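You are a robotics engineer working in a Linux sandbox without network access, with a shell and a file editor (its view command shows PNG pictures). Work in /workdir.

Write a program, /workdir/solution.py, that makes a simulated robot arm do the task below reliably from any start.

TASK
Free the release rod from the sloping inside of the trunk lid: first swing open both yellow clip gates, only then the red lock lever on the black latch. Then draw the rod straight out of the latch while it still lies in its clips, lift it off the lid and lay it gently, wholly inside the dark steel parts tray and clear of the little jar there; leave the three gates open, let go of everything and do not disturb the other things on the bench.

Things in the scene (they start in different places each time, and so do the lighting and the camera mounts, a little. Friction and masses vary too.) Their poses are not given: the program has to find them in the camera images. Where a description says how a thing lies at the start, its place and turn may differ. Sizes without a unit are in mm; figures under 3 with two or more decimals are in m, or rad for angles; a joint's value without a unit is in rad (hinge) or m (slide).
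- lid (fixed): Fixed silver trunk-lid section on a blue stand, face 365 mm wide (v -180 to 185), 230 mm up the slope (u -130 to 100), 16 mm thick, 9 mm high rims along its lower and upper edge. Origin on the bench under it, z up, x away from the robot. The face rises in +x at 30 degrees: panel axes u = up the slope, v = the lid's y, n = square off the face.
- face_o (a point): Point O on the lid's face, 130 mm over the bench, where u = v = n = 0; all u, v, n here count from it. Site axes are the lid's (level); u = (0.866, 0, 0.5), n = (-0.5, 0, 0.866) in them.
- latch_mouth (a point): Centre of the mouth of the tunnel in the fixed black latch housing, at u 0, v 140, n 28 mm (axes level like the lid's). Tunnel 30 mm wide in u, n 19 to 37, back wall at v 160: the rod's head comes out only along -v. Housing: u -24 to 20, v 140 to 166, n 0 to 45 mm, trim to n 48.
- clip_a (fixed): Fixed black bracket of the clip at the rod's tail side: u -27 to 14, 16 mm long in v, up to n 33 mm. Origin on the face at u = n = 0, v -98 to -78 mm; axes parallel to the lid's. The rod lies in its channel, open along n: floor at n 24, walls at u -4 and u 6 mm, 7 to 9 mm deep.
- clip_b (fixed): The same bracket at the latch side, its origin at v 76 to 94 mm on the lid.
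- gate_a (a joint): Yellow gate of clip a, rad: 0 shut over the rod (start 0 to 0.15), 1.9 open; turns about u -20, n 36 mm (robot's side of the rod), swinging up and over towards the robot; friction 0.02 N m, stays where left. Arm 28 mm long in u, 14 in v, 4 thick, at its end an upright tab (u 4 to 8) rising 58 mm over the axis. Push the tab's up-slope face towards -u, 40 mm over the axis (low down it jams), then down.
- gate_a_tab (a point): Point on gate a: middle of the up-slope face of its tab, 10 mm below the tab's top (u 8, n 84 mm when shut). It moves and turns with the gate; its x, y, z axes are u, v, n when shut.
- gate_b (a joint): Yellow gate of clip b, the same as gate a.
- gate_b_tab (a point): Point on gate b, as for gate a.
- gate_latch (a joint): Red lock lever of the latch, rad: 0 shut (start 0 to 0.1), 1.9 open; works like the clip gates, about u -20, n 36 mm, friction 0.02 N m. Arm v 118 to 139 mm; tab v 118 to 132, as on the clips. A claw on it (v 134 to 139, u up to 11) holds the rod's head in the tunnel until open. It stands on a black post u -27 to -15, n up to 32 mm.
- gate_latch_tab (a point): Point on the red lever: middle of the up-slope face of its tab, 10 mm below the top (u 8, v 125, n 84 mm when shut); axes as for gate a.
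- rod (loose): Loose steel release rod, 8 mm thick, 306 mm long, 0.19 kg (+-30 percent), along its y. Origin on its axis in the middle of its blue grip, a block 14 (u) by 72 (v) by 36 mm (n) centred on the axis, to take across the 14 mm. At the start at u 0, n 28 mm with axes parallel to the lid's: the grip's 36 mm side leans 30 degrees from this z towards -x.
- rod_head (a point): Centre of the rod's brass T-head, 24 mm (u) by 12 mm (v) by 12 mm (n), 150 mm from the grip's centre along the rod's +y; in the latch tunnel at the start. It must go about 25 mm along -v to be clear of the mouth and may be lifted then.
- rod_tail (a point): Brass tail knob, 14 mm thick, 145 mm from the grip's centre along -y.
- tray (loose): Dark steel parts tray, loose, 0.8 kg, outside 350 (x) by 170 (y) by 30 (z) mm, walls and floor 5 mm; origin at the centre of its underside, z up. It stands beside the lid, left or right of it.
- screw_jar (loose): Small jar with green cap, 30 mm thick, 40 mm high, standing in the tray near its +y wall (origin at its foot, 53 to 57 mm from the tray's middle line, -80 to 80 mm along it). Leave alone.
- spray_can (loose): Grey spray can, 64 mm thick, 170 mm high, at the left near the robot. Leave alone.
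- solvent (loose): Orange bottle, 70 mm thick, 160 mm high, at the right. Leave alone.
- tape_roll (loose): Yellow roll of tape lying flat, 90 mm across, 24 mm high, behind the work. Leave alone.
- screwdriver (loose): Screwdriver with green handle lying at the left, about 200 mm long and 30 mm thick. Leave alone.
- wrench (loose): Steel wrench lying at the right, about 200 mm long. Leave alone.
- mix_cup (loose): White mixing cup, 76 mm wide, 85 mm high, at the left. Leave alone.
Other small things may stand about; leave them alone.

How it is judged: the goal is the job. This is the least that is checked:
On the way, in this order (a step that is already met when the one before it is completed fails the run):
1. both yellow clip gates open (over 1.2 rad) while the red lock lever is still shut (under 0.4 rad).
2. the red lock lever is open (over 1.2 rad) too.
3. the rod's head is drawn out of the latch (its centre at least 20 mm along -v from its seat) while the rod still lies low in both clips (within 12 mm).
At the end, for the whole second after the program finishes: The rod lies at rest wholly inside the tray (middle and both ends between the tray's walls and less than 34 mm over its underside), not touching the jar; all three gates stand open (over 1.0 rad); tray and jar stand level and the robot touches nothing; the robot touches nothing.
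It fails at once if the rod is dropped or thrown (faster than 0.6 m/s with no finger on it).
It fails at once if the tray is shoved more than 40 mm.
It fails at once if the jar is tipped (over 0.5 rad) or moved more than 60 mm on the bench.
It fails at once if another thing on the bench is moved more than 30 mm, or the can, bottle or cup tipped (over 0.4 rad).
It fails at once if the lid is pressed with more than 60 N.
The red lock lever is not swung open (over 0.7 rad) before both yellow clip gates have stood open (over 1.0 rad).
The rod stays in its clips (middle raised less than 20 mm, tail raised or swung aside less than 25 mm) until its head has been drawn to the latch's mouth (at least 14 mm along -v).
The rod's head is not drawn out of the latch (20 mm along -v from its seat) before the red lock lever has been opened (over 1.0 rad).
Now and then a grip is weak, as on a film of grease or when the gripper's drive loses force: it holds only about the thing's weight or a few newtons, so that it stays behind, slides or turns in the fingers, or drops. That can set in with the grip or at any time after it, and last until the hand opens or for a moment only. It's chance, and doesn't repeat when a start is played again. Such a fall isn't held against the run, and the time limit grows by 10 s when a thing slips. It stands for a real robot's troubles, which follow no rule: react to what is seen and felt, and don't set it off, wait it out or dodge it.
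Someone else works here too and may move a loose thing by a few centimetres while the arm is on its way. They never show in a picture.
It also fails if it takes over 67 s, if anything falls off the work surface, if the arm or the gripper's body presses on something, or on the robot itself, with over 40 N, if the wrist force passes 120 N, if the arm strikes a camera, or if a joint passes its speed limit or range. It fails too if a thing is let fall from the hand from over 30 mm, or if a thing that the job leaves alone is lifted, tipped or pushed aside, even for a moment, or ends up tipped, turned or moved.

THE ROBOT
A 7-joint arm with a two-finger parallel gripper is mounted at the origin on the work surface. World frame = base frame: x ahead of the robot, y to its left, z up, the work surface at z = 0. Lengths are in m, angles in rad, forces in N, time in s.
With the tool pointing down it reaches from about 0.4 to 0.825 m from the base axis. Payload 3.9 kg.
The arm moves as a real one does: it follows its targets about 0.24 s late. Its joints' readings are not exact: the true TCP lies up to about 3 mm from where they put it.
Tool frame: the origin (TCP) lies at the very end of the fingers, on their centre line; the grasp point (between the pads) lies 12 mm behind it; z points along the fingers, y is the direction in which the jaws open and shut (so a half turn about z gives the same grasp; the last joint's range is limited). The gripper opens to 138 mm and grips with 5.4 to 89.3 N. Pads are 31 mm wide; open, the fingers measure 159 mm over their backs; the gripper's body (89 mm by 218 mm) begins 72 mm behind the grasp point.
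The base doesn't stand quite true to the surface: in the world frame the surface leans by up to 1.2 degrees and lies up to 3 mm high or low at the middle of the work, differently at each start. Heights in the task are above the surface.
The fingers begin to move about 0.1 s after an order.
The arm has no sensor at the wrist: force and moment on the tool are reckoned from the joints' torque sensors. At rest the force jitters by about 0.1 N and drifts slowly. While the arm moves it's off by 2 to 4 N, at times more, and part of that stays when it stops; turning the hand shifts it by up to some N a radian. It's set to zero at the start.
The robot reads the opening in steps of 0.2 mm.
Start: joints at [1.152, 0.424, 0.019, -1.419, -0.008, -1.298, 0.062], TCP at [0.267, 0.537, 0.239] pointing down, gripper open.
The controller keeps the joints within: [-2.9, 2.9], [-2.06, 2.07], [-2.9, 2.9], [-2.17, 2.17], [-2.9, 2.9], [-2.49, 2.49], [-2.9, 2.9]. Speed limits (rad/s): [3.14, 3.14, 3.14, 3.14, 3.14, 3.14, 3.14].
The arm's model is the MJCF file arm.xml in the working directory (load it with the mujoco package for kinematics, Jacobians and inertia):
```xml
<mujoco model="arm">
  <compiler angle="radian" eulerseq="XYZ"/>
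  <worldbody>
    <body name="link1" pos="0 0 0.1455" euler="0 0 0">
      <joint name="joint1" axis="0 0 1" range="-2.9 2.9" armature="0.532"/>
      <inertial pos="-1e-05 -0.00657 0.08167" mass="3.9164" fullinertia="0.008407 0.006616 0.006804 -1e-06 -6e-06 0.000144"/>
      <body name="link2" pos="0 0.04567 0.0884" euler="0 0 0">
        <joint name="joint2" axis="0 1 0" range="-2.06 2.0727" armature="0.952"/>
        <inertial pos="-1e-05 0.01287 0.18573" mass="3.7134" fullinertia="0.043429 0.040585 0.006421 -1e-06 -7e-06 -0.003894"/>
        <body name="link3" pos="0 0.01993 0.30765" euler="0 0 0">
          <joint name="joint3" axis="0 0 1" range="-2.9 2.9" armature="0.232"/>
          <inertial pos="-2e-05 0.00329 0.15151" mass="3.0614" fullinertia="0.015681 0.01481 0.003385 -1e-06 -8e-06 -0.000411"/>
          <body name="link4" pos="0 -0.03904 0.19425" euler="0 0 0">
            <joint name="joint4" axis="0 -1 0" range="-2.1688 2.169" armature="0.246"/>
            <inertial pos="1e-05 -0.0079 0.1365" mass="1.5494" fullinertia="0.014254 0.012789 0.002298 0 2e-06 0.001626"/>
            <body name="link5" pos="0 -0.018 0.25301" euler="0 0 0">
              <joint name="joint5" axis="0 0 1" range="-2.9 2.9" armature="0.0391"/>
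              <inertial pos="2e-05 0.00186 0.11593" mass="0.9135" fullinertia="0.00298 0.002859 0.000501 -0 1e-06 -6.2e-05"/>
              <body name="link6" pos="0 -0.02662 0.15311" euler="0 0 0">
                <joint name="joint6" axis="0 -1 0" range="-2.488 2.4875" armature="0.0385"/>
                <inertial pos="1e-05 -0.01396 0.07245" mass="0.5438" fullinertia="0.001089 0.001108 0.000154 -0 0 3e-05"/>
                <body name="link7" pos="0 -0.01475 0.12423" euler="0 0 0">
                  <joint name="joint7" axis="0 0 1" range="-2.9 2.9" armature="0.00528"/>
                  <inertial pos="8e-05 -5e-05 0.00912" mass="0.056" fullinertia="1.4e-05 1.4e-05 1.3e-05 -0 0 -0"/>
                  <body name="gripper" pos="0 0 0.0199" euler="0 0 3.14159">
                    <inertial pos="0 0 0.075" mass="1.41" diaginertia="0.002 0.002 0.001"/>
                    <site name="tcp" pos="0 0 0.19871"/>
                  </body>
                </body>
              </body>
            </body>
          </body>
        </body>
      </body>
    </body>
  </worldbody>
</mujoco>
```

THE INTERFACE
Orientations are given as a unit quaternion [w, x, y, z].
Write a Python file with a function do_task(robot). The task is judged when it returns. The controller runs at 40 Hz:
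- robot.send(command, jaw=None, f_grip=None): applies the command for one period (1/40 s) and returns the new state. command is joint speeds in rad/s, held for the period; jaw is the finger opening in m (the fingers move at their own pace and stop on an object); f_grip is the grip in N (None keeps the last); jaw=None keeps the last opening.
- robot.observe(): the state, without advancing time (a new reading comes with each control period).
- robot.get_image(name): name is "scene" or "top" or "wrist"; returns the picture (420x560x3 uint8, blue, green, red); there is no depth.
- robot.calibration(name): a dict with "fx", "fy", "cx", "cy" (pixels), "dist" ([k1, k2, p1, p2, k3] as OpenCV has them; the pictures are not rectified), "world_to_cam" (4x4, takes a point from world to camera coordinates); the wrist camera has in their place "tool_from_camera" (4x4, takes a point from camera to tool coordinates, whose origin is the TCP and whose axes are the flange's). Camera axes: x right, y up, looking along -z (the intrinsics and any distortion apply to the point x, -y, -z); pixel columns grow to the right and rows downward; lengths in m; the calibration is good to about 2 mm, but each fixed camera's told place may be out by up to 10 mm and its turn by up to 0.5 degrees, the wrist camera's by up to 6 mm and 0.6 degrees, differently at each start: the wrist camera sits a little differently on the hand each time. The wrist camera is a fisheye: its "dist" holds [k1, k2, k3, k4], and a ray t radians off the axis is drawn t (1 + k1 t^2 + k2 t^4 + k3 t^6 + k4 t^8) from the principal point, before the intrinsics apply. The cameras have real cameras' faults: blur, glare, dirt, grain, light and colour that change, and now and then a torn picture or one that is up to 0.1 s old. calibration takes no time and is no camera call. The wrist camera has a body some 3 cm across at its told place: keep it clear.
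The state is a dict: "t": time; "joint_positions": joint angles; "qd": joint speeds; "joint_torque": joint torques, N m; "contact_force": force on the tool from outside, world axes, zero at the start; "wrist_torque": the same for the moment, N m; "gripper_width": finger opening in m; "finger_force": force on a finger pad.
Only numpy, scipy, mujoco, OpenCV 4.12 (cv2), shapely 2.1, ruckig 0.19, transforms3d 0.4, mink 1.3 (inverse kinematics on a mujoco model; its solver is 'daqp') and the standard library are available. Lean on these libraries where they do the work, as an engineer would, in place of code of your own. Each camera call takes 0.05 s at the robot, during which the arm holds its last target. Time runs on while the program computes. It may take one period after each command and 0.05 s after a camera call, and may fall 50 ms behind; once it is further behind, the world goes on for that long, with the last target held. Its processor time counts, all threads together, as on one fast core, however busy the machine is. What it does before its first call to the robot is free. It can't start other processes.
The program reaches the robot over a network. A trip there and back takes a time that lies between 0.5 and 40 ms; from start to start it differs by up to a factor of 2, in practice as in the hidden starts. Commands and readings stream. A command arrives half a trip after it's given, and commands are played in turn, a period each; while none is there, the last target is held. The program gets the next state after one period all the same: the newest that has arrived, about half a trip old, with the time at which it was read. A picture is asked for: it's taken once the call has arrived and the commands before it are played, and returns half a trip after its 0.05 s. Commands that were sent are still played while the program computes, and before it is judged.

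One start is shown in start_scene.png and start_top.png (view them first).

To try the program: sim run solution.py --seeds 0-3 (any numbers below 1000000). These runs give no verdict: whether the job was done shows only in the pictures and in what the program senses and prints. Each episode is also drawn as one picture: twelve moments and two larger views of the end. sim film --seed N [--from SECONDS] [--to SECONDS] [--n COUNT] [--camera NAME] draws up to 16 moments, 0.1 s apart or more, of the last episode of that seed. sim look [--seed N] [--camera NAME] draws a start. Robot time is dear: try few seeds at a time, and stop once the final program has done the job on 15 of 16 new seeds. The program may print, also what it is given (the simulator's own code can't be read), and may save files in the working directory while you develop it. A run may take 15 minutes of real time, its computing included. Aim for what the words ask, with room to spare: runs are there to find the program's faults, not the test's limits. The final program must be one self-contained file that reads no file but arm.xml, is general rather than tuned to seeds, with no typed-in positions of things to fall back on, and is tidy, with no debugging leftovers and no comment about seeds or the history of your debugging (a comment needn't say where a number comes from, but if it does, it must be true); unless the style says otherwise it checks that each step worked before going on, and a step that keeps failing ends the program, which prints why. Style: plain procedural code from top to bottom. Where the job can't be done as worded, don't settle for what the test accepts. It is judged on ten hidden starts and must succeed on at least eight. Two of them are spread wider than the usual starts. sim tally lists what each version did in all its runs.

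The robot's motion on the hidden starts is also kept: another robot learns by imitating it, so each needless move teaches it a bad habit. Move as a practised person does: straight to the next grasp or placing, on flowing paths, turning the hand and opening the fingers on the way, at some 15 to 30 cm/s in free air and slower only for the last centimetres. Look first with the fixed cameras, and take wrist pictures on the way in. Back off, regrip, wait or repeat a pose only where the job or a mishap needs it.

```bash
cd /workdir; ls -la; sim --help; cat arm.xml | head -5; nproc; python -V
```

View /workdir/start_scene.png

View /workdir/start_top.png

```text
total 596
drwxr-xr-x  3 agent agent   4096 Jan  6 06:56 .
drwxr-xr-x 23 root  root    4096 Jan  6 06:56 ..
-rw-r--r--  1 agent agent   2416 Jan  1  1970 arm.xml
drwxr-xr-x  2 agent agent   4096 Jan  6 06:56 pics
-rw-r--r--  1 agent agent 314922 Jan  1  1970 start_scene.png
-rw-r--r--  1 agent agent 278023 Jan  1  1970 start_top.png
usage: sim [-h] {run,look,film,tally} ...

positional arguments:
  {run,look,film,tally}

options:
  -h, --help            show this help message and exit
<mujoco model="arm">
  <compiler angle="radian" eulerseq="XYZ"/>
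  <worldbody>
    <body name="link1" pos="0 0 0.1455" euler="0 0 0">
      <joint name="joint1" axis="0 0 1" range="-2.9 2.9" armature="0.532"/>
4
Python 3.13.15
```

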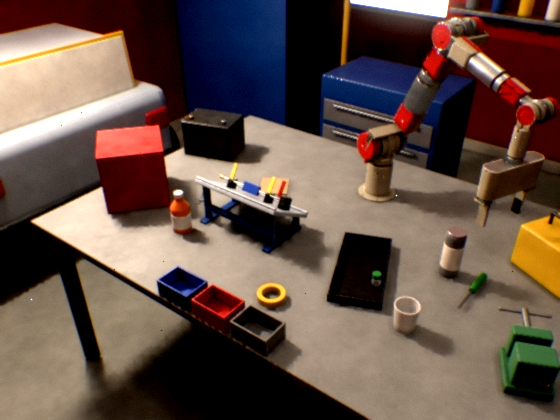

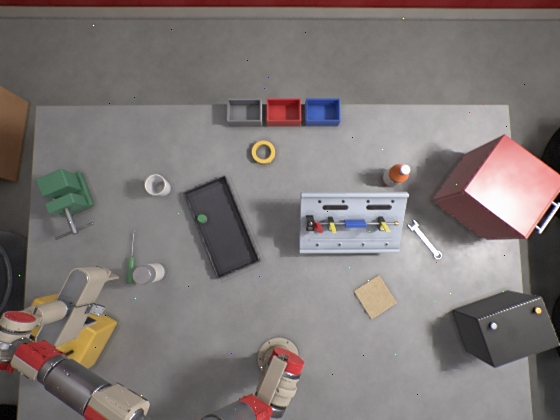

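```bash
cd /workdir; ls pics; for c in run look film tally; do sim $c --help; done; sim tally
cat > probe.py <<'E'
import numpy as np, cv2, time
np.set_printoptions(precision=4,suppress=True,linewidth=150)
def do_task(robot):
    print(robot.observe())
    for n in ['scene','top','wrist']:
        print(n,robot.calibration(n))
        cv2.imwrite(f'p_{n}.png',robot.get_image(n))
    print(robot.observe())
E
sim run probe.py --seeds 0
```

```text
usage: sim run [-h] [--seeds SEEDS] [--film] program

positional arguments:
  program

options:
  -h, --help     show this help message and exit
  --seeds SEEDS
  --film
usage: sim look [-h] [--seed SEED] [--camera CAMERA]

options:
  -h, --help       show this help message and exit
  --seed SEED
  --camera CAMERA
usage: sim film [-h] [--seed SEED] [--from START] [--to STOP] [--n N]
                [--camera CAMERA]

options:
  -h, --help       show this help message and exit
  --seed SEED
  --from START
  --to STOP
  --n N
  --camera CAMERA
usage: sim tally [-h] [program]

positional arguments:
  program

options:
  -h, --help  show this help message and exit
no runs yet
seed 0: ran (1.51 s)
  peaks (forces smoothed over 0.04 s; joint_speed as a share of its limit): {'wrist_N': 0.66, 'joint_speed': 0.01}
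  printed:
    {'t': 0.0, 'joint_positions': array([ 1.1554,  0.4338,  0.0263, -1.4205, -0.0033, -1.2949,  0.0586]), 'qd': array([-0.001 , -0.0114, -0.0019,  0.0107, -0.0025,  0.0177,  0.0012]), 'joint_torque': array([ -0.1257, -28.4702,  -1.1996,  20.1453,  -0.9275,  -0.0486,   0.0137]), 'contact_force': array([0., 0., 0.]), 'wrist_torque': array([-0.0018, -0.0012, -0.0027]), 'finger_force': 0.0, 'gripper_width': 0.13752}
    scene {'fx': 529.4333333333334, 'fy': 529.4333333333334, 'cx': 294.20000000000005, 'cy': 221.98333333333332, 'dist': array([-0.0024,  0.    ,  0.    ,  0.    ,  0.    ]), 'world_to_cam': array([[-0.5743,  0.8184,  0.0208,  0.3054],
           [-0.4559, -0.3408,  0.8222,  0.1276],
           [ 0.68  ,  0.4627,  0.5688, -2.2289],
           [ 0.    ,  0.    ,  0.    ,  1.    ]])}
    top {'fx': 342.97375, 'fy': 342.57124999999996, 'cx': 283.70875, 'cy': 212.5975, 'dist': array([-0.0529,  0.0582,  0.0001,  0.0002, -0.0191]), 'world_to_cam': array([[-0.0102, -0.9999, -0.0095, -0.0179],
           [ 0.9942, -0.0111,  0.1068, -0.565 ],
           [-0.1069, -0.0084,  0.9942, -1.2652],
           [ 0.    ,  0.    ,  0.    ,  1.    ]])}
    wrist {'fx': 366.8875, 'fy': 366.625, 'cx': 279.5, 'cy': 209.5, 'dist': array([-0.012,  0.   ,  0.   ,  0.   ]), 'tool_from_camera': array([[ 0.0013,  0.9728,  0.2318,  0.0681],
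           [ 1.    , -0.0014,  0.0001, -0.0181],
           [ 0.0005,  0.2318, -0.9728, -0.1801],
           [ 0.    ,  0.    ,  0.    ,  1.    ]])}
    {'t': 0.2, 'joint_positions': array([ 1.1555,  0.434 ,  0.0263, -1.4198, -0.0033, -1.2943,  0.0586]), 'qd': array([ 0.0025,  0.0027, -0.0006, -0.0105,  0.0014, -0.0084,  0.0005]), 'joint_torque': array([ -0.7628, -28.7199,  -1.7284,  20.1122,  -1.2253,   0.1717,   0.0467]), 'contact_force': array([-1.4062, -0.1223, -1.1034]), 'wrist_torque': array([-0.0436,  0.1938,  0.043 ]), 'finger_force': 0.0, 'gripper_width': 0.13752}
1 run
```

```bash
cd /workdir; ls pics; for s in 1 2 3 4 5 6; do sim look --seed $s --camera top; done; ls pics
```

View /workdir/p_wrist.png

```text
picture: /workdir/pics/look_1.png
picture: /workdir/pics/look_2.png
picture: /workdir/pics/look_3.png
picture: /workdir/pics/look_4.png
picture: /workdir/pics/look_5.png
picture: /workdir/pics/look_6.png
look_1.png
look_2.png
look_3.png
look_4.png
look_5.png
look_6.png
```

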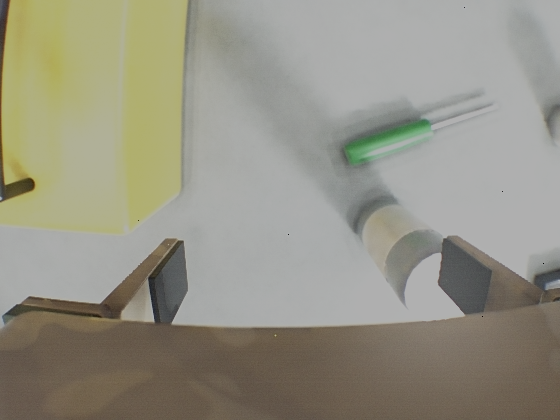

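```bash
cd /workdir; python -c "
import cv2,numpy as np
I=[cv2.imread(f'pics/look_{i}.png') for i in range(1,7)]
print(I[0].shape)
cv2.imwrite('m.png',np.vstack([np.hstack(I[:3]),np.hstack(I[3:])]))"; sim look --seed 1
```

View /workdir/m.png

```text
(420, 560, 3)
picture: /workdir/pics/look_7.png
```

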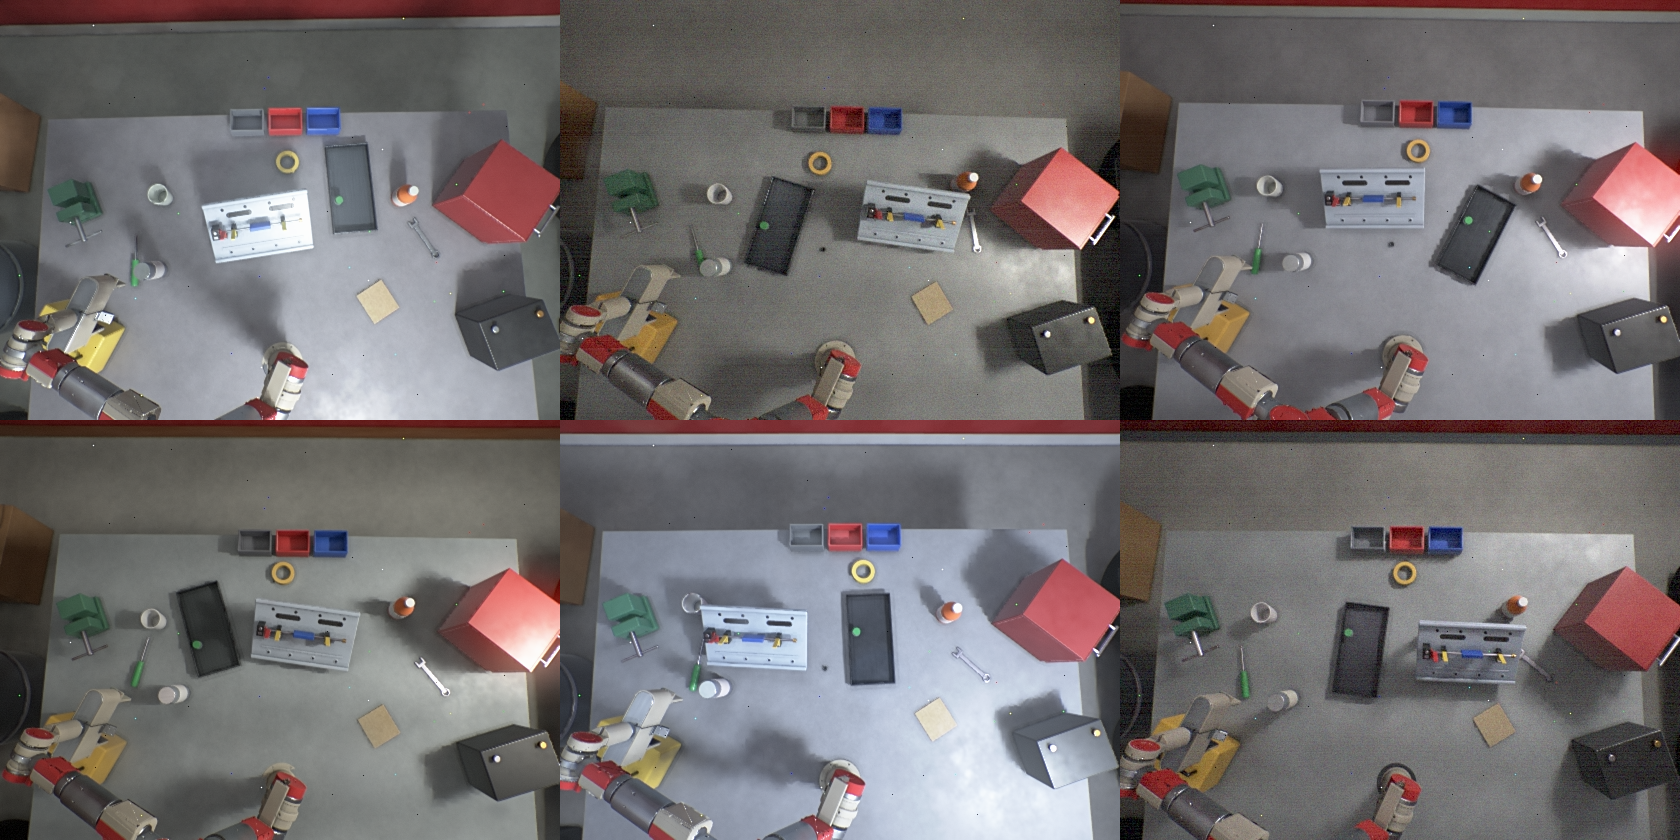

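```bash
cd /workdir; python -c "
import cv2,numpy as np
I=[cv2.imread(f'pics/look_{i}.png') for i in range(1,7)]
c=[(258,225),(353,215),(253,198),(305,214),(195,218),(350,232)]
J=[cv2.resize(i[y-50:y+50,x-70:x+70],None,fx=4,fy=4,interpolation=cv2.INTER_CUBIC) for i,(x,y) in zip(I,c)]
cv2.imwrite('m.png',np.vstack([np.hstack(J[:3]),np.hstack(J[3:])]))"
```

View /workdir/m.png

View /workdir/pics/look_7.png

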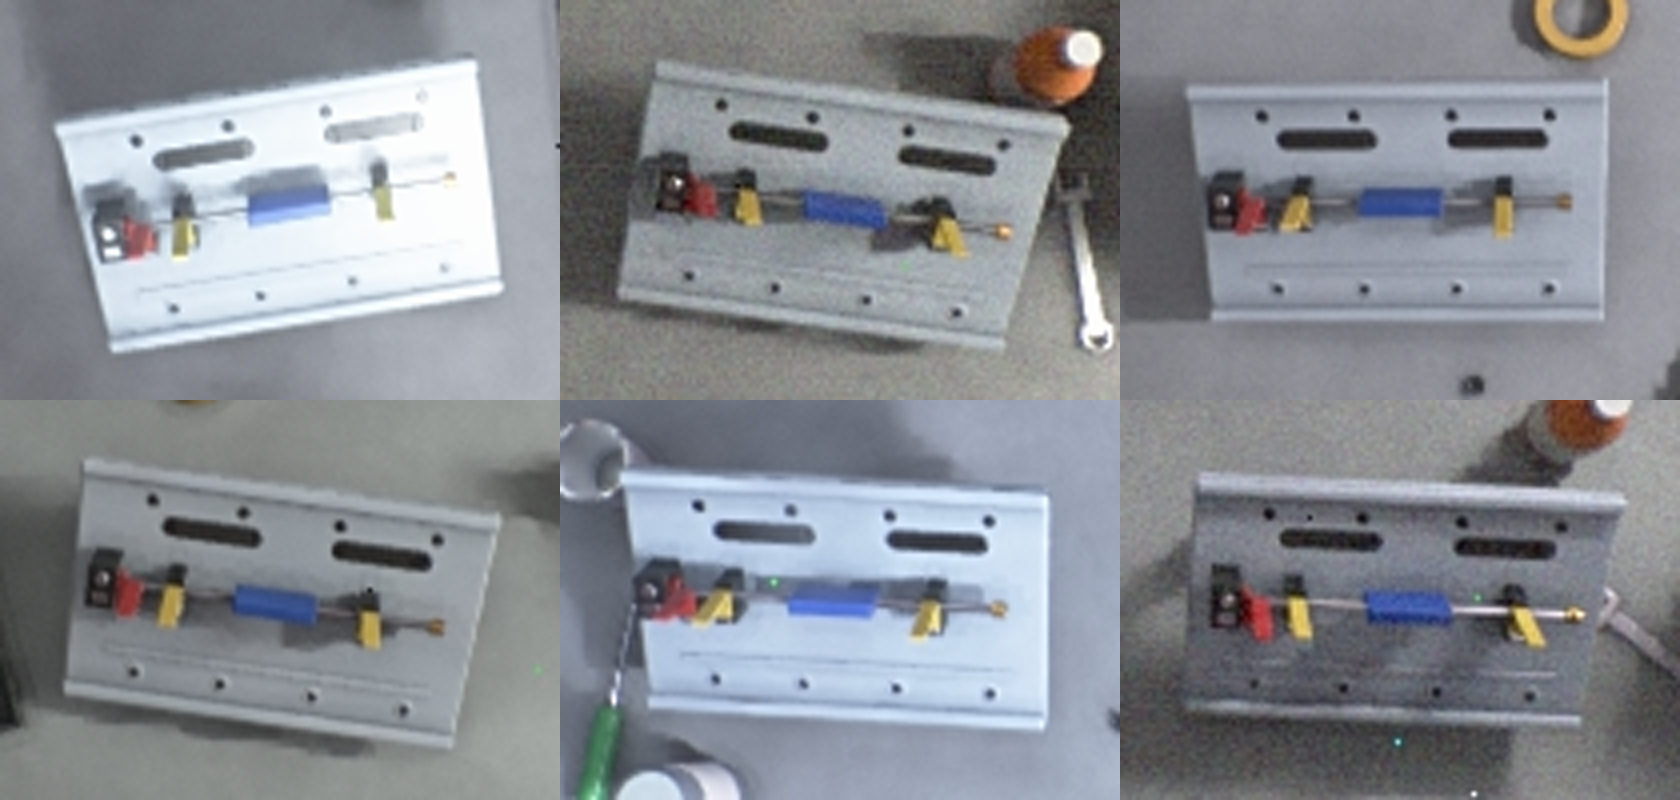

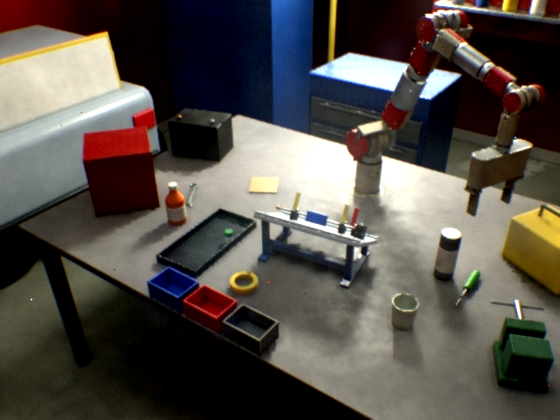

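```bash
cd /workdir; mkdir -p data; cat > probe.py <<'E'
import numpy as np, cv2, time, mujoco, pickle, os
from scipy.spatial.transform import Rotation as Ro, Slerp
np.set_printoptions(precision=4,suppress=True,linewidth=150)
M=mujoco.MjModel.from_xml_path('arm.xml'); D=mujoco.MjData(M)
def fk(q):
    D.qpos[:]=q; mujoco.mj_kinematics(M,D); mujoco.mj_comPos(M,D)
    return D.site_xpos[0].copy(), D.site_xmat[0].reshape(3,3).copy()
def ik(q,p,R):
    q=q.copy()
    for _ in range(3):
        a,B=fk(q); J=np.zeros((6,7)); mujoco.mj_jacSite(M,D,J[:3],J[3:],0)
        e=np.r_[p-a,Ro.from_matrix(R@B.T).as_rotvec()]
        q+=J.T@np.linalg.solve(J@J.T+1e-5*np.eye(6),e)
    return q
def back(c,px,z):
    K=np.array([[c['fx'],0,c['cx']],[0,c['fy'],c['cy']],[0,0,1]])
    x,y=cv2.undistortPoints(np.array(px,float).reshape(1,1,2),K,c['dist']).ravel()
    T=np.linalg.inv(c['world_to_cam']); d=T[:3,:3]@[x,-y,-1]
    return T[:3,3]+d*(z-T[2,3])/d[2]
def do_task(robot):
    s=robot.observe(); q=s['joint_positions'].copy(); log=[]; pics=[]
    cal={n:robot.calibration(n) for n in ['scene','top','wrist']}
    def pic(n):
        im=robot.get_image(n); pics.append((n,im,robot.observe())); return im
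    im=pic('top'); pic('scene'); pic('wrist')
    f=cv2.GaussianBlur(im,(3,3),0).astype(float); b,g,r=f.transpose(2,0,1)
    def blobs(m,z):
        n,l,st,c=cv2.connectedComponentsWithStats(m.astype(np.uint8))
        return [back(cal['top'],c[i],z) for i in range(1,n) if 8<st[i,4]<300]
    B=blobs((b-r>50)&(b>1.5*r),.165); Y=blobs((g-b>35)&(r>g*.9),.185)
    best=min(((np.linalg.norm((y1+y2)/2-x)+abs(y2[1]-y1[1]-.173),i,j,k) for i,x in enumerate(B) for j,y1 in enumerate(Y) for k,y2 in enumerate(Y)))
    x,y1,y2=B[best[1]],Y[best[2]],Y[best[3]]
    v=y2-y1; v/=np.linalg.norm(v); ex=np.cross(v,[0,0,1]); u=.866*ex+[0,0,.5]; n=np.cross(u,v); O=x-.04*n
    print(best,O,v)
    def move(p,R,T,jaw=None,hold=.8):
        nonlocal q
        p0,R0=fk(q); sl=Slerp([0,1],Ro.from_matrix([R0,R])); N=int(T*40)
        for i in range(1,N+1+int(hold*40)):
            t=min(i/N,1); a=t**3*(10-15*t+6*t*t)
            qn=ik(q,p0+a*(p-p0),sl(min(a,1)).as_matrix())
            s=robot.send((qn-q)*40,jaw=jaw); q=qn; log.append((q.copy(),s))
    Rl=np.c_[v,u,-n]
    p0,R0=fk(q)
    move(p0+[0.05,-0.03,.1],R0,.8,hold=0)
    move(O+.04*v+.22*n,Rl,2.5); pic('wrist'); print(q)
    move(O-.088*v+.13*n+.03*u,Rl,1.2,jaw=0.); pic('wrist'); pic('top'); pic('scene'); print(q)
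    move(O+.085*v+.13*n+.03*u,Rl,1.2); pic('wrist')
    move(O+.075*n,Rl,1.2,jaw=.05) if False else move(O+.11*n,Rl,1.2,jaw=.05); pic('wrist')
    G=blobs((g-r>25)&(g-b>12),.04); G=[a for a in G if abs(a[1])<.4 and a[0]<.9]; print(G)
    if G:
        move(O+.16*n,Rl,.6,hold=0)
        move(np.r_[G[0][0],G[0][1]-.075,.25],np.diag([1.,-1,-1]),2,jaw=.014); pic('wrist');pic('top'); pic('scene'); print(q)
    k=len(os.listdir('data')); pickle.dump((cal,pics,log,O,Rl),open(f'data/p_{int(time.time()*1000)%10**8}.pkl','wb'))
E
sim run probe.py --seeds 0-3; ls data pics
```

```text
seed 0: ran (15.62 s)
  peaks (forces smoothed over 0.04 s; joint_speed as a share of its limit): {'wrist_N': 5.57, 'joint_speed': 0.69}
  printed:
    (np.float64(0.04283373381524869), 0, 3, 2) [ 0.556  -0.2793  0.1304] [0.1341 0.991  0.    ]
    [ 1.215  -0.1213 -1.4334 -1.8537 -0.089  -0.7838 -1.6394]
    [ 1.6786 -0.4429 -1.8444 -1.748  -0.4936 -0.7721 -1.474 ]
    [array([0.6598, 0.2025, 0.04  ])]
    [ 3.0637 -0.6694 -2.1845 -1.1596 -0.5321 -1.5567  0.7693]
seed 1: ran (15.68 s)
  peaks (forces smoothed over 0.04 s; joint_speed as a share of its limit): {'wrist_N': 3.32, 'joint_speed': 0.44}
  printed:
    (np.float64(0.030495898830222575), 0, 2, 3) [0.5201 0.0869 0.1304] [-0.1544  0.988   0.    ]
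    [ 0.9708 -0.2904 -0.3549 -2.104  -0.423  -0.8691 -0.9172]
    [ 0.9487  0.0436 -0.9062 -1.9984  0.1523 -0.5996 -1.7769]
    [array([ 0.6019, -0.2144,  0.04  ])]
    [-0.0504  0.7813 -0.8028 -1.0426  0.5324 -1.506  -0.7225]
seed 2: ran (15.68 s)
  peaks (forces smoothed over 0.04 s; joint_speed as a share of its limit): {'wrist_N': 2.9, 'joint_speed': 0.77}
  printed:
    (np.float64(0.024933298471132914), 0, 3, 2) [ 0.5604 -0.2667  0.1304] [0.122  0.9925 0.    ]
    [ 1.2324 -0.0906 -1.4526 -1.8538 -0.0419 -0.7778 -1.6703]
    [ 1.7029 -0.4297 -1.8554 -1.7557 -0.4817 -0.7629 -1.4712]
    [array([0.5159, 0.2814, 0.04  ])]
    [ 3.0405 -0.501  -2.0182 -1.4934 -0.4526 -1.431   1.0367]
seed 3: ran (15.77 s)
  peaks (forces smoothed over 0.04 s; joint_speed as a share of its limit): {'wrist_N': 2.72, 'joint_speed': 0.32}
  printed:
    (np.float64(0.02687929477100092), 0, 3, 2) [0.5925 0.1061 0.1304] [-0.0069  1.      0.    ]
    [ 0.8503 -0.0628 -0.3001 -1.9566 -0.3846 -0.8218 -0.8279]
    [ 0.5718  0.1099 -0.4681 -1.9414 -0.0121 -0.5813 -1.4499]
    [array([ 0.5164, -0.245 ,  0.04  ])]
    [-0.1316  0.6047 -0.657  -1.265   0.3609 -1.3882 -0.7655]
seed 0 drawn, picture: /workdir/pics/film_5_0.png
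seed 1 drawn, picture: /workdir/pics/film_5_1.png
seed 2 drawn, picture: /workdir/pics/film_5_2.png
seed 3 drawn, picture: /workdir/pics/film_5_3.png
4 run
data:
p_18752499.pkl
p_18752862.pkl
p_18752891.pkl
p_18753164.pkl

pics:
film_5_0.png
film_5_1.png
film_5_2.png
film_5_3.png
look_1.png
look_2.png
look_3.png
look_4.png
look_5.png
look_6.png
look_7.png
```

```bash
cd /workdir; python -c "
import cv2,numpy as np,pickle,glob
rows=[]
for f in sorted(glob.glob('data/p_*')):
    cal,pics,log,O,Rl=pickle.load(open(f,'rb')); print(O, cal['wrist']['tool_from_camera'][:3].round(4), cal['wrist']['fx'])
    W=[p[1] for p in pics if p[0]=='wrist']
    rows.append(np.hstack([W[1],W[2],W[4],W[5]]))
cv2.imwrite('m.png',np.vstack(rows))"
```

View /workdir/m.png

View /workdir/pics/film_5_3.png

```text
[ 0.55604771 -0.27931535  0.13036   ] [[ 1.300e-03  9.728e-01  2.318e-01  6.810e-02]
 [ 1.000e+00 -1.400e-03  1.000e-04 -1.810e-02]
 [ 5.000e-04  2.318e-01 -9.728e-01 -1.801e-01]] 366.8875
[0.59250493 0.10609125 0.13036   ] [[ 1.300e-03  9.728e-01  2.318e-01  6.810e-02]
 [ 1.000e+00 -1.400e-03  1.000e-04 -1.810e-02]
 [ 5.000e-04  2.318e-01 -9.728e-01 -1.801e-01]] 366.8875
[0.52005022 0.08690386 0.13036   ] [[ 1.300e-03  9.728e-01  2.318e-01  6.810e-02]
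 [ 1.000e+00 -1.400e-03  1.000e-04 -1.810e-02]
 [ 5.000e-04  2.318e-01 -9.728e-01 -1.801e-01]] 366.8875
[ 0.56043298 -0.26666768  0.13036   ] [[ 1.300e-03  9.728e-01  2.318e-01  6.810e-02]
 [ 1.000e+00 -1.400e-03  1.000e-04 -1.810e-02]
 [ 5.000e-04  2.318e-01 -9.728e-01 -1.801e-01]] 366.8875
```

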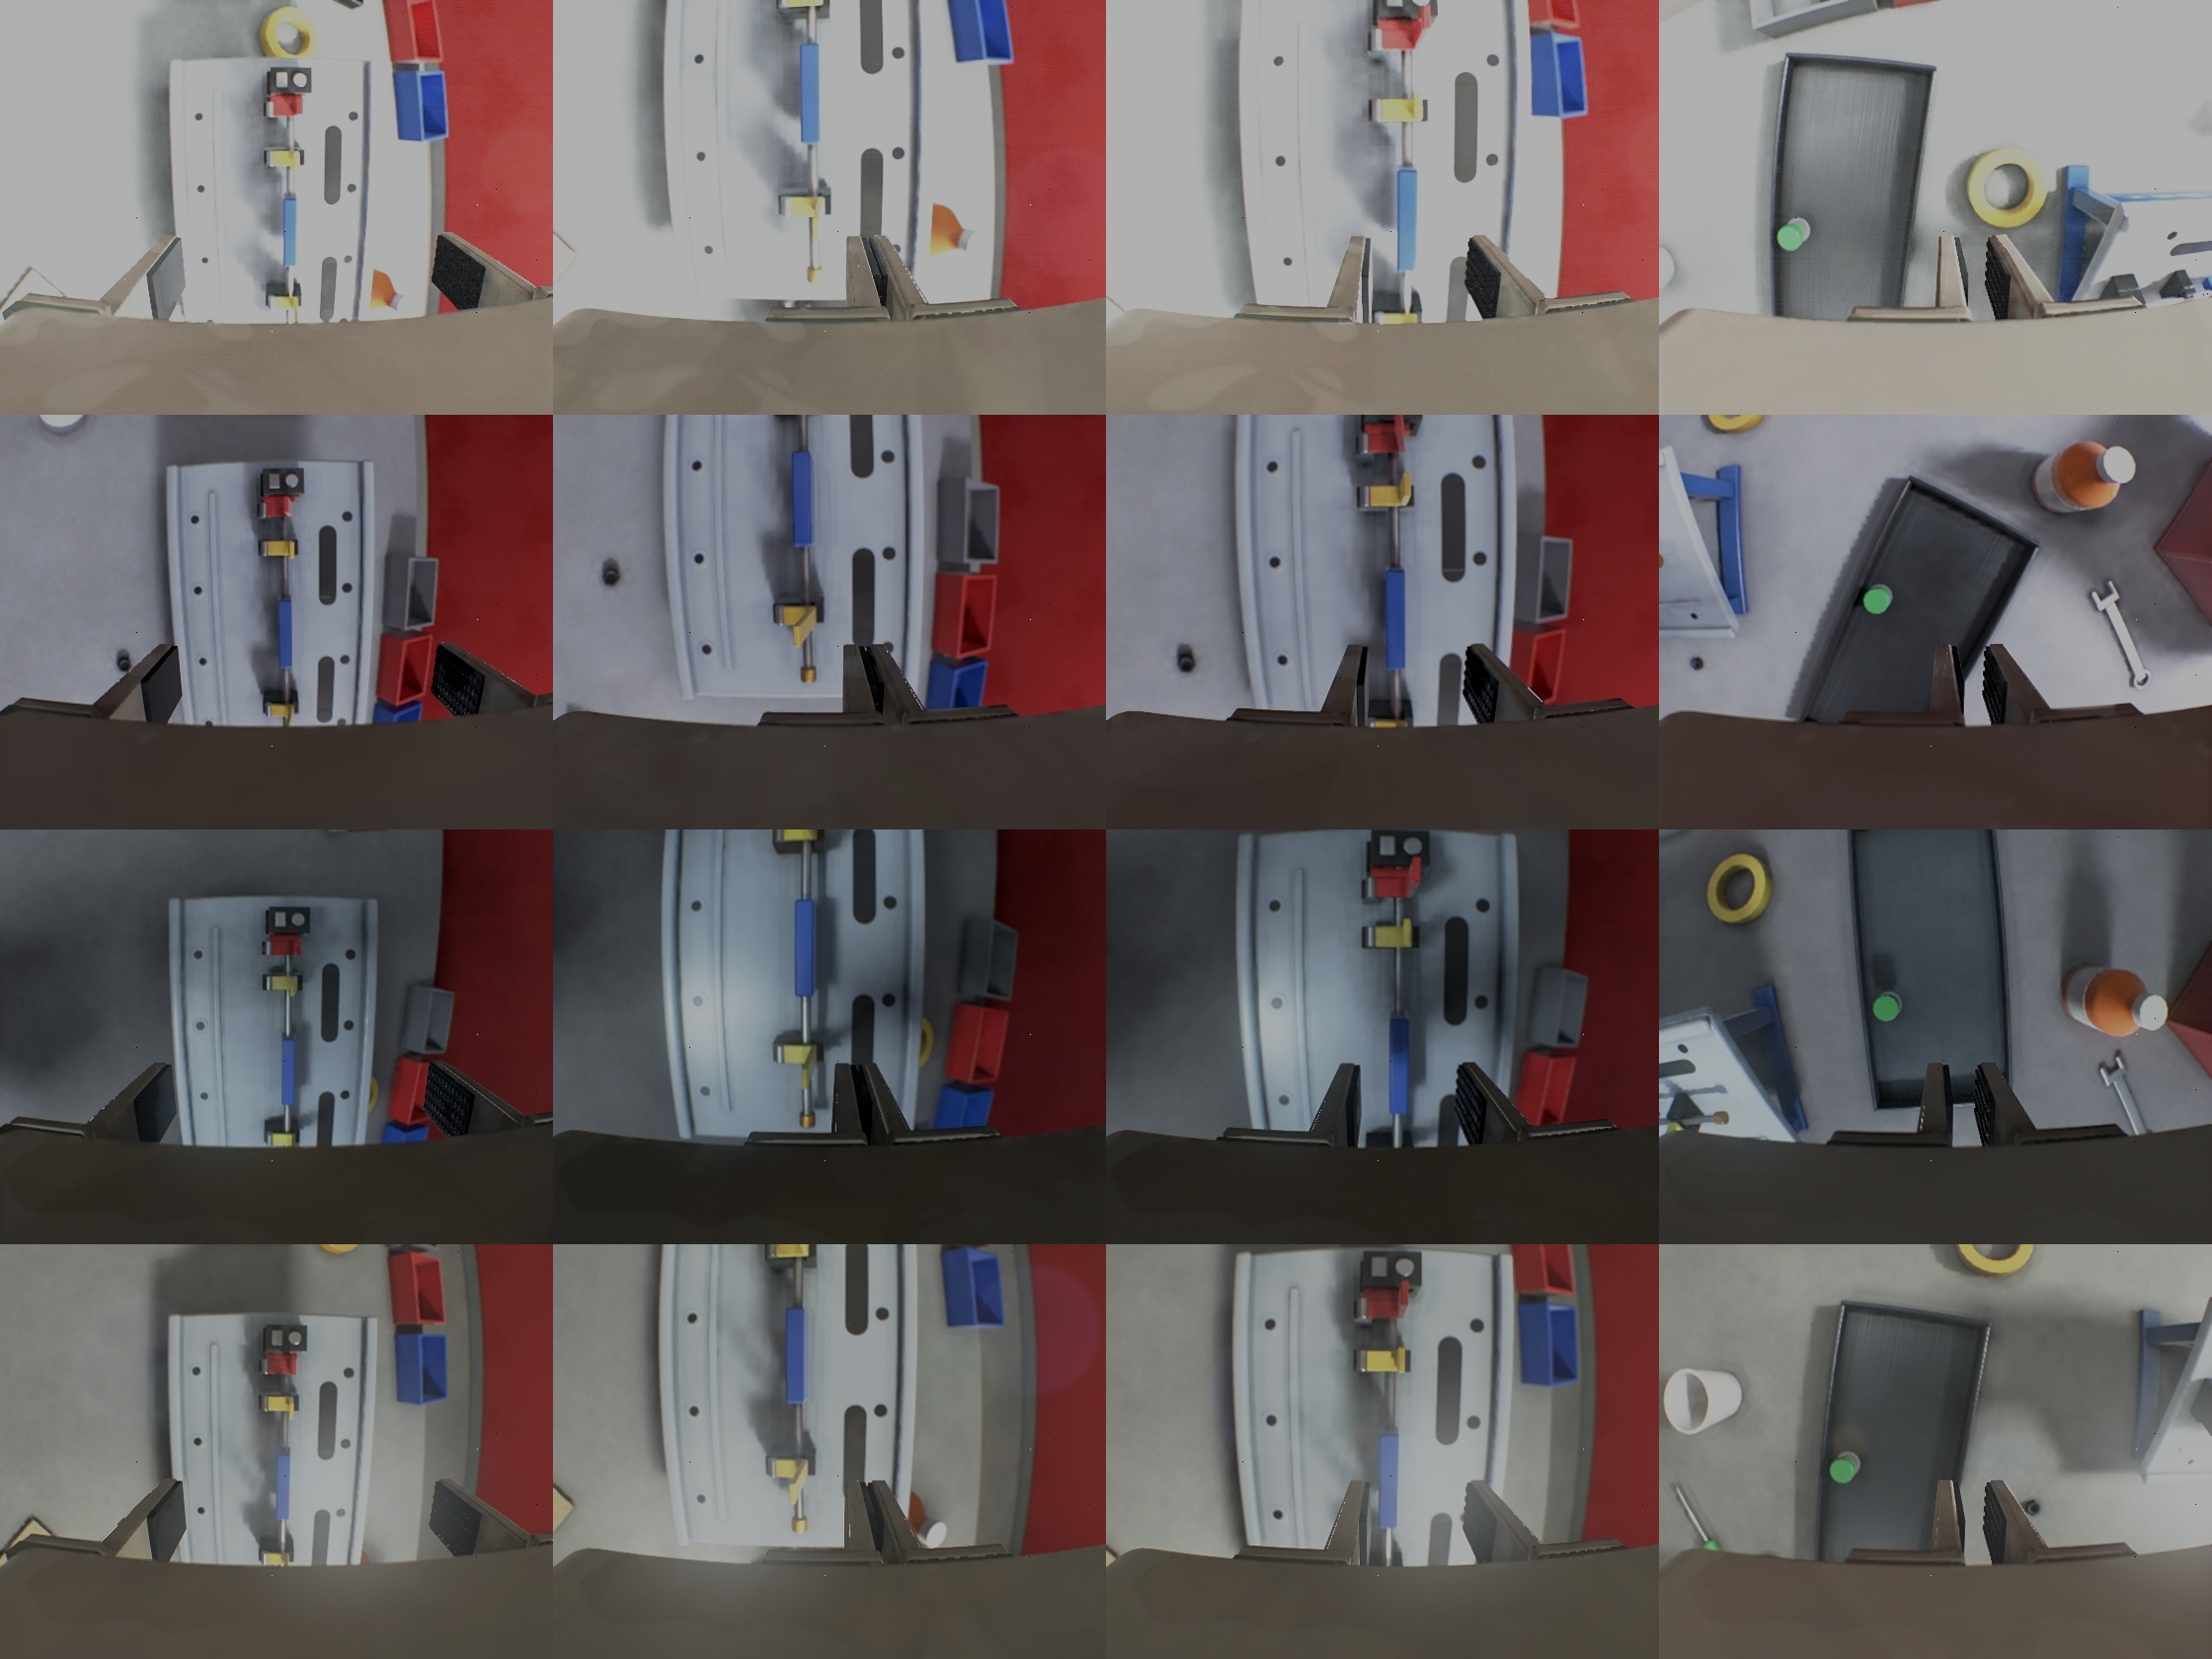

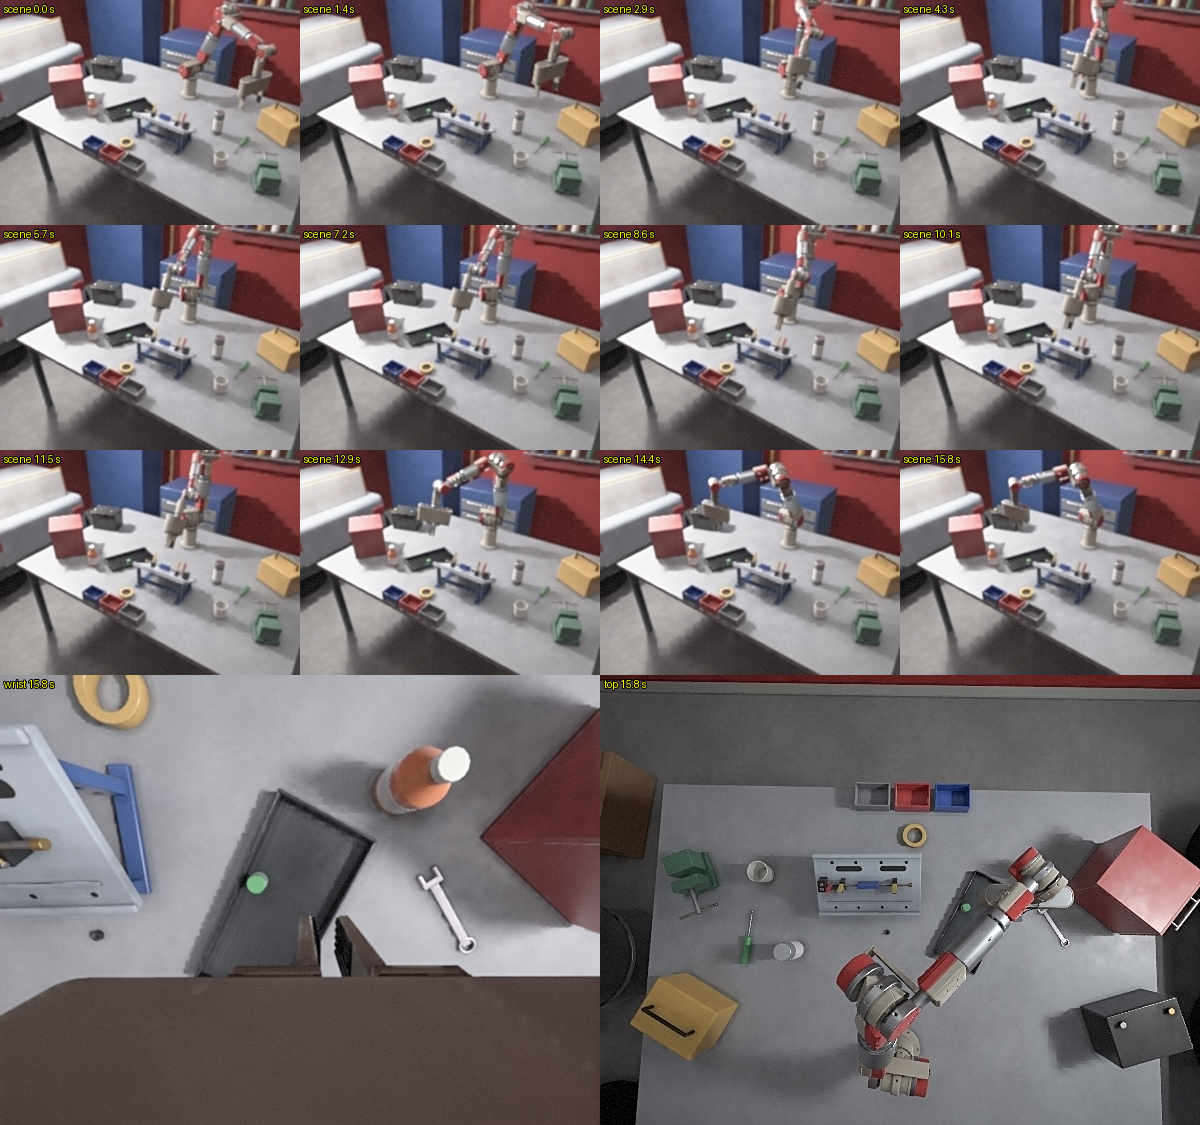

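```bash
cd /workdir; cat > an.py <<'E'
import numpy as np,pickle,glob,cv2
from probe import *
from scipy.optimize import least_squares, minimize
from scipy import signal
try:
    import matplotlib; print('mpl')
except Exception as e: print(e)
for f in sorted(glob.glob('data/p_*')):
    cal,pics,log,O,Rl=pickle.load(open(f,'rb'))
    Q=np.array([l[0] for l in log]); A=np.array([l[1]['joint_positions'] for l in log]); t=np.array([l[1]['t'] for l in log])
    F=np.array([l[1]['contact_force'] for l in log]);W=np.array([l[1]['gripper_width'] for l in log])
    N=160
    def sim(p,j):
        d,a,b=p; tt=np.arange(N)*.025
        x=np.interp(tt-d,tt,Q[:N,j]-Q[0,j])
        return signal.lsim(([1],[b,a,1]),x,tt)[1]+Q[0,j]
    for j in (0,2,3,6):
        r=least_squares(lambda p:sim(p,j)-A[:N,j],[.05,.15,.005],bounds=([0,0,1e-5],[1,1,1])); print(j,r.x,np.std(r.fun))
    for i in [163,243,323,403]: print(t[i],(A[i]-Q[i]),(fk(A[i])[0]-fk(Q[i])[0])*1000,F[i])
    print(np.round(np.diff(t)[158:175],3),W[160:230:4]); print(np.abs(F).max(0), F.std(0))
E
python an.py
cat > an2.py <<'E'
from probe import *
from scipy.optimize import minimize
for x,y,yaw in [(.48,.1,.15),(.48,.1,-.15),(.5,-.1,0),(.52,.09,.15),(.55,.1,0),(.55,-.28,0),(.5,.28,0)]:
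  Rz=Ro.from_euler('z',yaw).as_matrix(); u=Rz@[.866,0,.5];v=Rz@[0,1,0];n=np.cross(u,v);O=np.array([x,y,.13])
  for nm,p in [('grasp',O+.016*n-.0*v),('gate',O-.06*u+.06*n-.088*v)]:
   for ph in (0,.3,-.3):
    R=np.c_[v,u,-n]@Ro.from_euler('y',ph).as_matrix()
    def con(q):
        a,B=fk(q); return np.r_[a-p,Ro.from_matrix(R@B.T).as_rotvec()]
    r=minimize(lambda q:.02*q[2]**2+max(0,-q[3]-1.9)**2*10,[.6,.2,-.5,-2,0,-.7,-1.2],constraints={'type':'eq','fun':con},method='SLSQP')
    print(x,y,yaw,nm,ph,r.x)
E
python an2.py
```

```text
No module named 'matplotlib'
0 [0.125  0.1394 0.0004] 0.004325139185766994
2 [0.016  0.2119 0.0182] 0.003132784269863936
3 [0.1226 0.1365 0.    ] 0.0034742266247305537
6 [0.1    0.1575 0.0001] 0.0018031101549715292
4.3 [ 0.0025 -0.0097 -0.0073  0.0007 -0.0049 -0.0035  0.0034] [-2.386  -4.4666 -1.1187] [-1.17    0.2748 -2.3504]
6.3667 [-0.0039 -0.0094 -0.0067  0.001  -0.005  -0.0027  0.0029] [-3.9946 -7.0108 -5.1683] [-1.1651  1.7642 -1.6223]
8.5667 [-0.0042 -0.0096 -0.0068  0.001  -0.0049 -0.003   0.003 ] [-1.8885 -7.6724 -3.7222] [-1.6868 -0.2412 -0.4658]
10.6417 [-0.0031 -0.0094 -0.0071  0.0009 -0.0049 -0.003   0.003 ] [-2.9761 -6.503  -4.3191] [-1.606   0.5042 -0.9218]
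[0.025 0.025 0.025 0.025 0.025 0.092 0.025 0.025 0.025 0.025 0.025 0.025 0.025 0.025 0.025 0.025 0.025] [0.1375 0.1375 0.1373 0.1188 0.0926 0.0655 0.0384 0.0113 0.0014 0.0005 0.0005 0.0005 0.0005 0.0005 0.0005 0.0005 0.0005 0.0005]
[5.618  5.6332 4.9653] [1.6999 1.5554 0.8241]
0 [0.1476 0.1238 0.0025] 0.005494090678437774
2 [0.     0.213  0.0391] 0.004013364425426798
3 [0.1438 0.1271 0.    ] 0.0016081345558353049
6 [0.     0.2534 0.0261] 0.0014231463542904454
4.325 [ 0.0047 -0.0094 -0.0064  0.0008 -0.0029 -0.0022 -0.0041] [-0.3198 -2.6262  4.344 ] [-2.4328  0.9004 -1.9428]
6.4083 [ 0.0054 -0.0095 -0.006   0.0004 -0.0031 -0.0022 -0.0041] [-0.8713 -1.2472  4.7263] [-0.4727  1.0786 -1.5611]
8.65 [ 0.0032 -0.0095 -0.0065  0.0007 -0.0028 -0.002  -0.0042] [ 0.3608 -2.9232  5.4953] [-0.1509 -0.8465 -2.9052]
10.7333 [ 0.0052 -0.0094 -0.0063  0.0008 -0.0029 -0.0021 -0.0041] [-0.0373 -1.4168  4.888 ] [-0.8794  0.3055 -2.4517]
[0.025 0.025 0.025 0.025 0.025 0.108 0.025 0.025 0.025 0.025 0.025 0.025 0.025 0.025 0.025 0.025 0.025] [0.1375 0.1375 0.1375 0.1229 0.097  0.0701 0.043  0.0156 0.0019 0.0005 0.0005 0.0005 0.0005 0.0005 0.0005 0.0005 0.0005 0.0005]
[3.0224 3.7708 5.2885] [0.8611 1.0684 0.7984]
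0 [0.     0.1936 0.0315] 0.0034852751977740544
2 [0.     0.1932 0.0284] 0.003134642971732539
3 [0.125  0.1381 0.0011] 0.0015012261409003103
6 [0.0963 0.1731 0.    ] 0.001945890039922182
4.3083 [-0.0039 -0.0001 -0.0067  0.0003 -0.0028  0.0007  0.0032] [ 1.6961 -4.8661 -0.0238] [-0.8339  3.3006  0.8492]
6.3833 [-0.     -0.0003 -0.004  -0.0004 -0.0035  0.0006  0.0032] [-0.1526 -2.9307  0.1288] [-0.8083  2.0832  1.2714]
8.6 [-0.0043 -0.0001 -0.0067  0.0006 -0.0027  0.001   0.003 ] [ 2.4296 -5.5181  0.7529] [-0.1814  1.9862  2.1821]
10.6833 [-0.0031 -0.0007 -0.0087  0.0003 -0.0029  0.0007  0.0031] [ 1.245  -6.2082  0.6035] [0.8443 1.4643 1.129 ]
[0.025 0.025 0.025 0.025 0.025 0.1   0.025 0.025 0.025 0.025 0.025 0.025 0.025 0.025 0.025 0.025 0.025] [0.1375 0.1375 0.1375 0.1207 0.0948 0.0677 0.0406 0.0134 0.0017 0.0005 0.0005 0.0005 0.0005 0.0005 0.0005 0.0005 0.0005 0.0005]
[4.8856 5.2222 3.538 ] [1.2273 1.1586 1.0128]
0 [0.1128 0.1819 0.    ] 0.007244720675314016
2 [0.0396 0.2137 0.0031] 0.009062116737468002
3 [0.075  0.1906 0.0091] 0.003469040768198187
6 [0.0882 0.1792 0.0042] 0.0027592014298698266
4.3083 [-0.0227 -0.0003  0.0336  0.     -0.0051 -0.0044  0.0047] [1.3159 6.1462 1.1213] [ 0.2301 -0.6018  1.1004]
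6.3833 [-0.0272  0.0001  0.0343  0.0003 -0.0051 -0.0034  0.0042] [-0.1522  2.7825  7.4321] [0.1977 0.3887 1.0591]
8.6083 [-0.0275 -0.0001  0.0341  0.0004 -0.0051 -0.0038  0.0042] [-0.4626  3.567   4.076 ] [-0.0223 -1.5155  0.2728]
10.6833 [-0.023   0.0001  0.0345  0.0004 -0.0051 -0.0033  0.0042] [1.5907 5.8259 5.5953] [0.603  0.1586 0.304 ]
[0.025 0.025 0.025 0.025 0.025 0.1   0.025 0.025 0.025 0.025 0.025 0.025 0.025 0.025 0.025 0.025 0.025] [0.1375 0.1375 0.1375 0.1207 0.0948 0.0677 0.0406 0.0134 0.0017 0.0005 0.0005 0.0005 0.0005 0.0005 0.0005 0.0005 0.0005 0.0005]
[4.0804 4.882  3.0581] [0.8179 1.1778 0.883 ]
0.48 0.1 0.15 grasp 0 [ 1.2653  0.8062 -1.4931 -2.1072  1.411  -0.8475 -2.6669]
0.48 0.1 0.15 grasp 0.3 [ 0.9057  0.7358 -1.3807 -2.0899  1.4987 -1.1864 -2.9962]
0.48 0.1 0.15 grasp -0.3 [ 1.4422  1.1173 -1.6104 -2.0644  1.2958 -0.8109 -2.3023]
0.48 0.1 0.15 gate 0 [ 1.1142  0.6811 -1.5875 -2.2324  1.3858 -0.9058 -2.9747]
0.48 0.1 0.15 gate 0.3 [ 0.6345  0.6971 -1.4374 -2.1529  1.3846 -1.3435 -3.2627]
0.48 0.1 0.15 gate -0.3 [ 1.3797  0.9507 -1.6714 -2.2524  1.3571 -0.7365 -2.6492]
0.48 0.1 -0.15 grasp 0 [ 1.3679  0.9626 -1.5632 -2.0758  1.3398 -0.8357 -2.2041]
0.48 0.1 -0.15 grasp 0.3 [ 1.1318  0.6751 -1.4017 -2.1535  1.5194 -0.8798 -2.6456]
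0.48 0.1 -0.15 grasp -0.3 [ 1.4505  1.1955 -1.5879 -1.9561  1.0557 -0.8684 -1.7597]
0.48 0.1 -0.15 gate 0 [ 1.4012  0.8506 -1.7089 -2.2797  1.3461 -0.8309 -2.4586]
0.48 0.1 -0.15 gate 0.3 [ 1.0983  0.5346 -1.5584 -2.3063  1.4235 -0.9225 -2.8537]
0.48 0.1 -0.15 gate -0.3 [ 1.4712  1.208  -1.7556 -2.1951  1.1996 -0.9068 -2.0946]
0.5 -0.1 0 grasp 0 [ 0.687   0.7597 -1.4142 -2.0537  1.4352 -0.9686 -2.9985]
0.5 -0.1 0 grasp 0.3 [ 0.3236  0.7247 -1.2385 -1.9635  1.3992 -1.2922 -3.1684]
0.5 -0.1 0 grasp -0.3 [ 0.9691  0.939  -1.5168 -2.0895  1.4043 -0.7226 -2.7189]
0.5 -0.1 0 gate 0 [ 0.4057  0.7125 -1.4539 -2.0981  1.3979 -1.1151 -3.2882]
0.5 -0.1 0 gate 0.3 [ 0.0359  0.7133 -1.2409 -1.9572  1.2926 -1.4254 -3.3766]
0.5 -0.1 0 gate -0.3 [ 0.7813  0.7454 -1.5273 -2.2015  1.4442 -0.6922 -3.0892]
0.52 0.09 0.15 grasp 0 [ 1.1479  0.8117 -1.4274 -2.0275  1.4065 -0.8581 -2.6764]
0.52 0.09 0.15 grasp 0.3 [ 0.8124  0.7462 -1.3054 -2.0011  1.4876 -1.1808 -2.9685]
0.52 0.09 0.15 grasp -0.3 [ 1.3465  1.0766 -1.5423 -1.9951  1.2747 -0.7684 -2.3084]
0.52 0.09 0.15 gate 0 [ 0.9884  0.7101 -1.5092 -2.1504  1.4008 -0.9361 -2.9805]
0.52 0.09 0.15 gate 0.3 [ 0.5735  0.7507 -1.3945 -2.0662  1.4161 -1.376  -3.2285]
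0.52 0.09 0.15 gate -0.3 [ 1.264   0.9424 -1.6096 -2.1775  1.3739 -0.7361 -2.6784]
0.55 0.1 0 grasp 0 [ 1.1721  0.8114 -1.3488 -1.9532  1.2796 -0.7339 -2.351 ]
0.55 0.1 0 grasp 0.3 [ 0.88    0.7178 -1.255  -1.9766  1.4906 -1.0068 -2.7588]
0.55 0.1 0 grasp -0.3 [ 1.3232  0.8454 -1.213  -1.9115  0.6109 -0.5241 -1.5511]
0.55 0.1 0 gate 0 [ 1.1101  0.7824 -1.5277 -2.1267  1.3922 -0.8637 -2.6998]
0.55 0.1 0 gate 0.3 [ 0.7327  0.7079 -1.4005 -2.0997  1.4625 -1.2015 -3.0191]
0.55 0.1 0 gate -0.3 [ 1.2892  1.0947 -1.6387 -2.0944  1.2963 -0.8161 -2.3528]
0.55 -0.28 0 grasp 0 [-0.5251  0.3355 -0.0852 -1.901   0.6321 -0.5499 -2.6564]
0.55 -0.28 0 grasp 0.3 [-0.7486  0.4559 -0.     -1.7295  0.7426 -0.929  -2.8503]
0.55 -0.28 0 grasp -0.3 [ 0.2799  0.5631 -0.9209 -1.914   1.0509 -0.4202 -2.8005]
0.55 -0.28 0 gate 0 [-0.8404  0.3239  0.0001 -1.8819  0.6409 -0.6724 -2.8675]
0.55 -0.28 0 gate 0.3 [-0.954   0.4815 -0.     -1.6645  0.6931 -1.0705 -2.9718]
0.55 -0.28 0 gate -0.3 [ 0.0522  0.5604 -1.003  -1.9232  1.2423 -0.5922 -3.2017]
0.5 0.28 0 grasp 0 [ 1.527   0.6786 -1.0728 -1.9099  0.5798 -0.4819 -1.3412]
0.5 0.28 0 grasp 0.3 [ 1.398   0.7544 -1.2987 -1.9863  1.4796 -0.7724 -2.3303]
0.5 0.28 0 grasp -0.3 [ 1.1721  0.4771 -0.352  -1.9042 -0.6257 -0.7913 -0.1771]
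0.5 0.28 0 gate 0 [ 1.6452  0.9969 -1.6274 -2.101   1.3036 -0.8652 -2.1025]
0.5 0.28 0 gate 0.3 [ 1.4739  0.632  -1.4587 -2.1967  1.4753 -0.7922 -2.531 ]
0.5 0.28 0 gate -0.3 [ 1.6945  1.2321 -1.6432 -1.968   1.0372 -0.936  -1.695 ]
```

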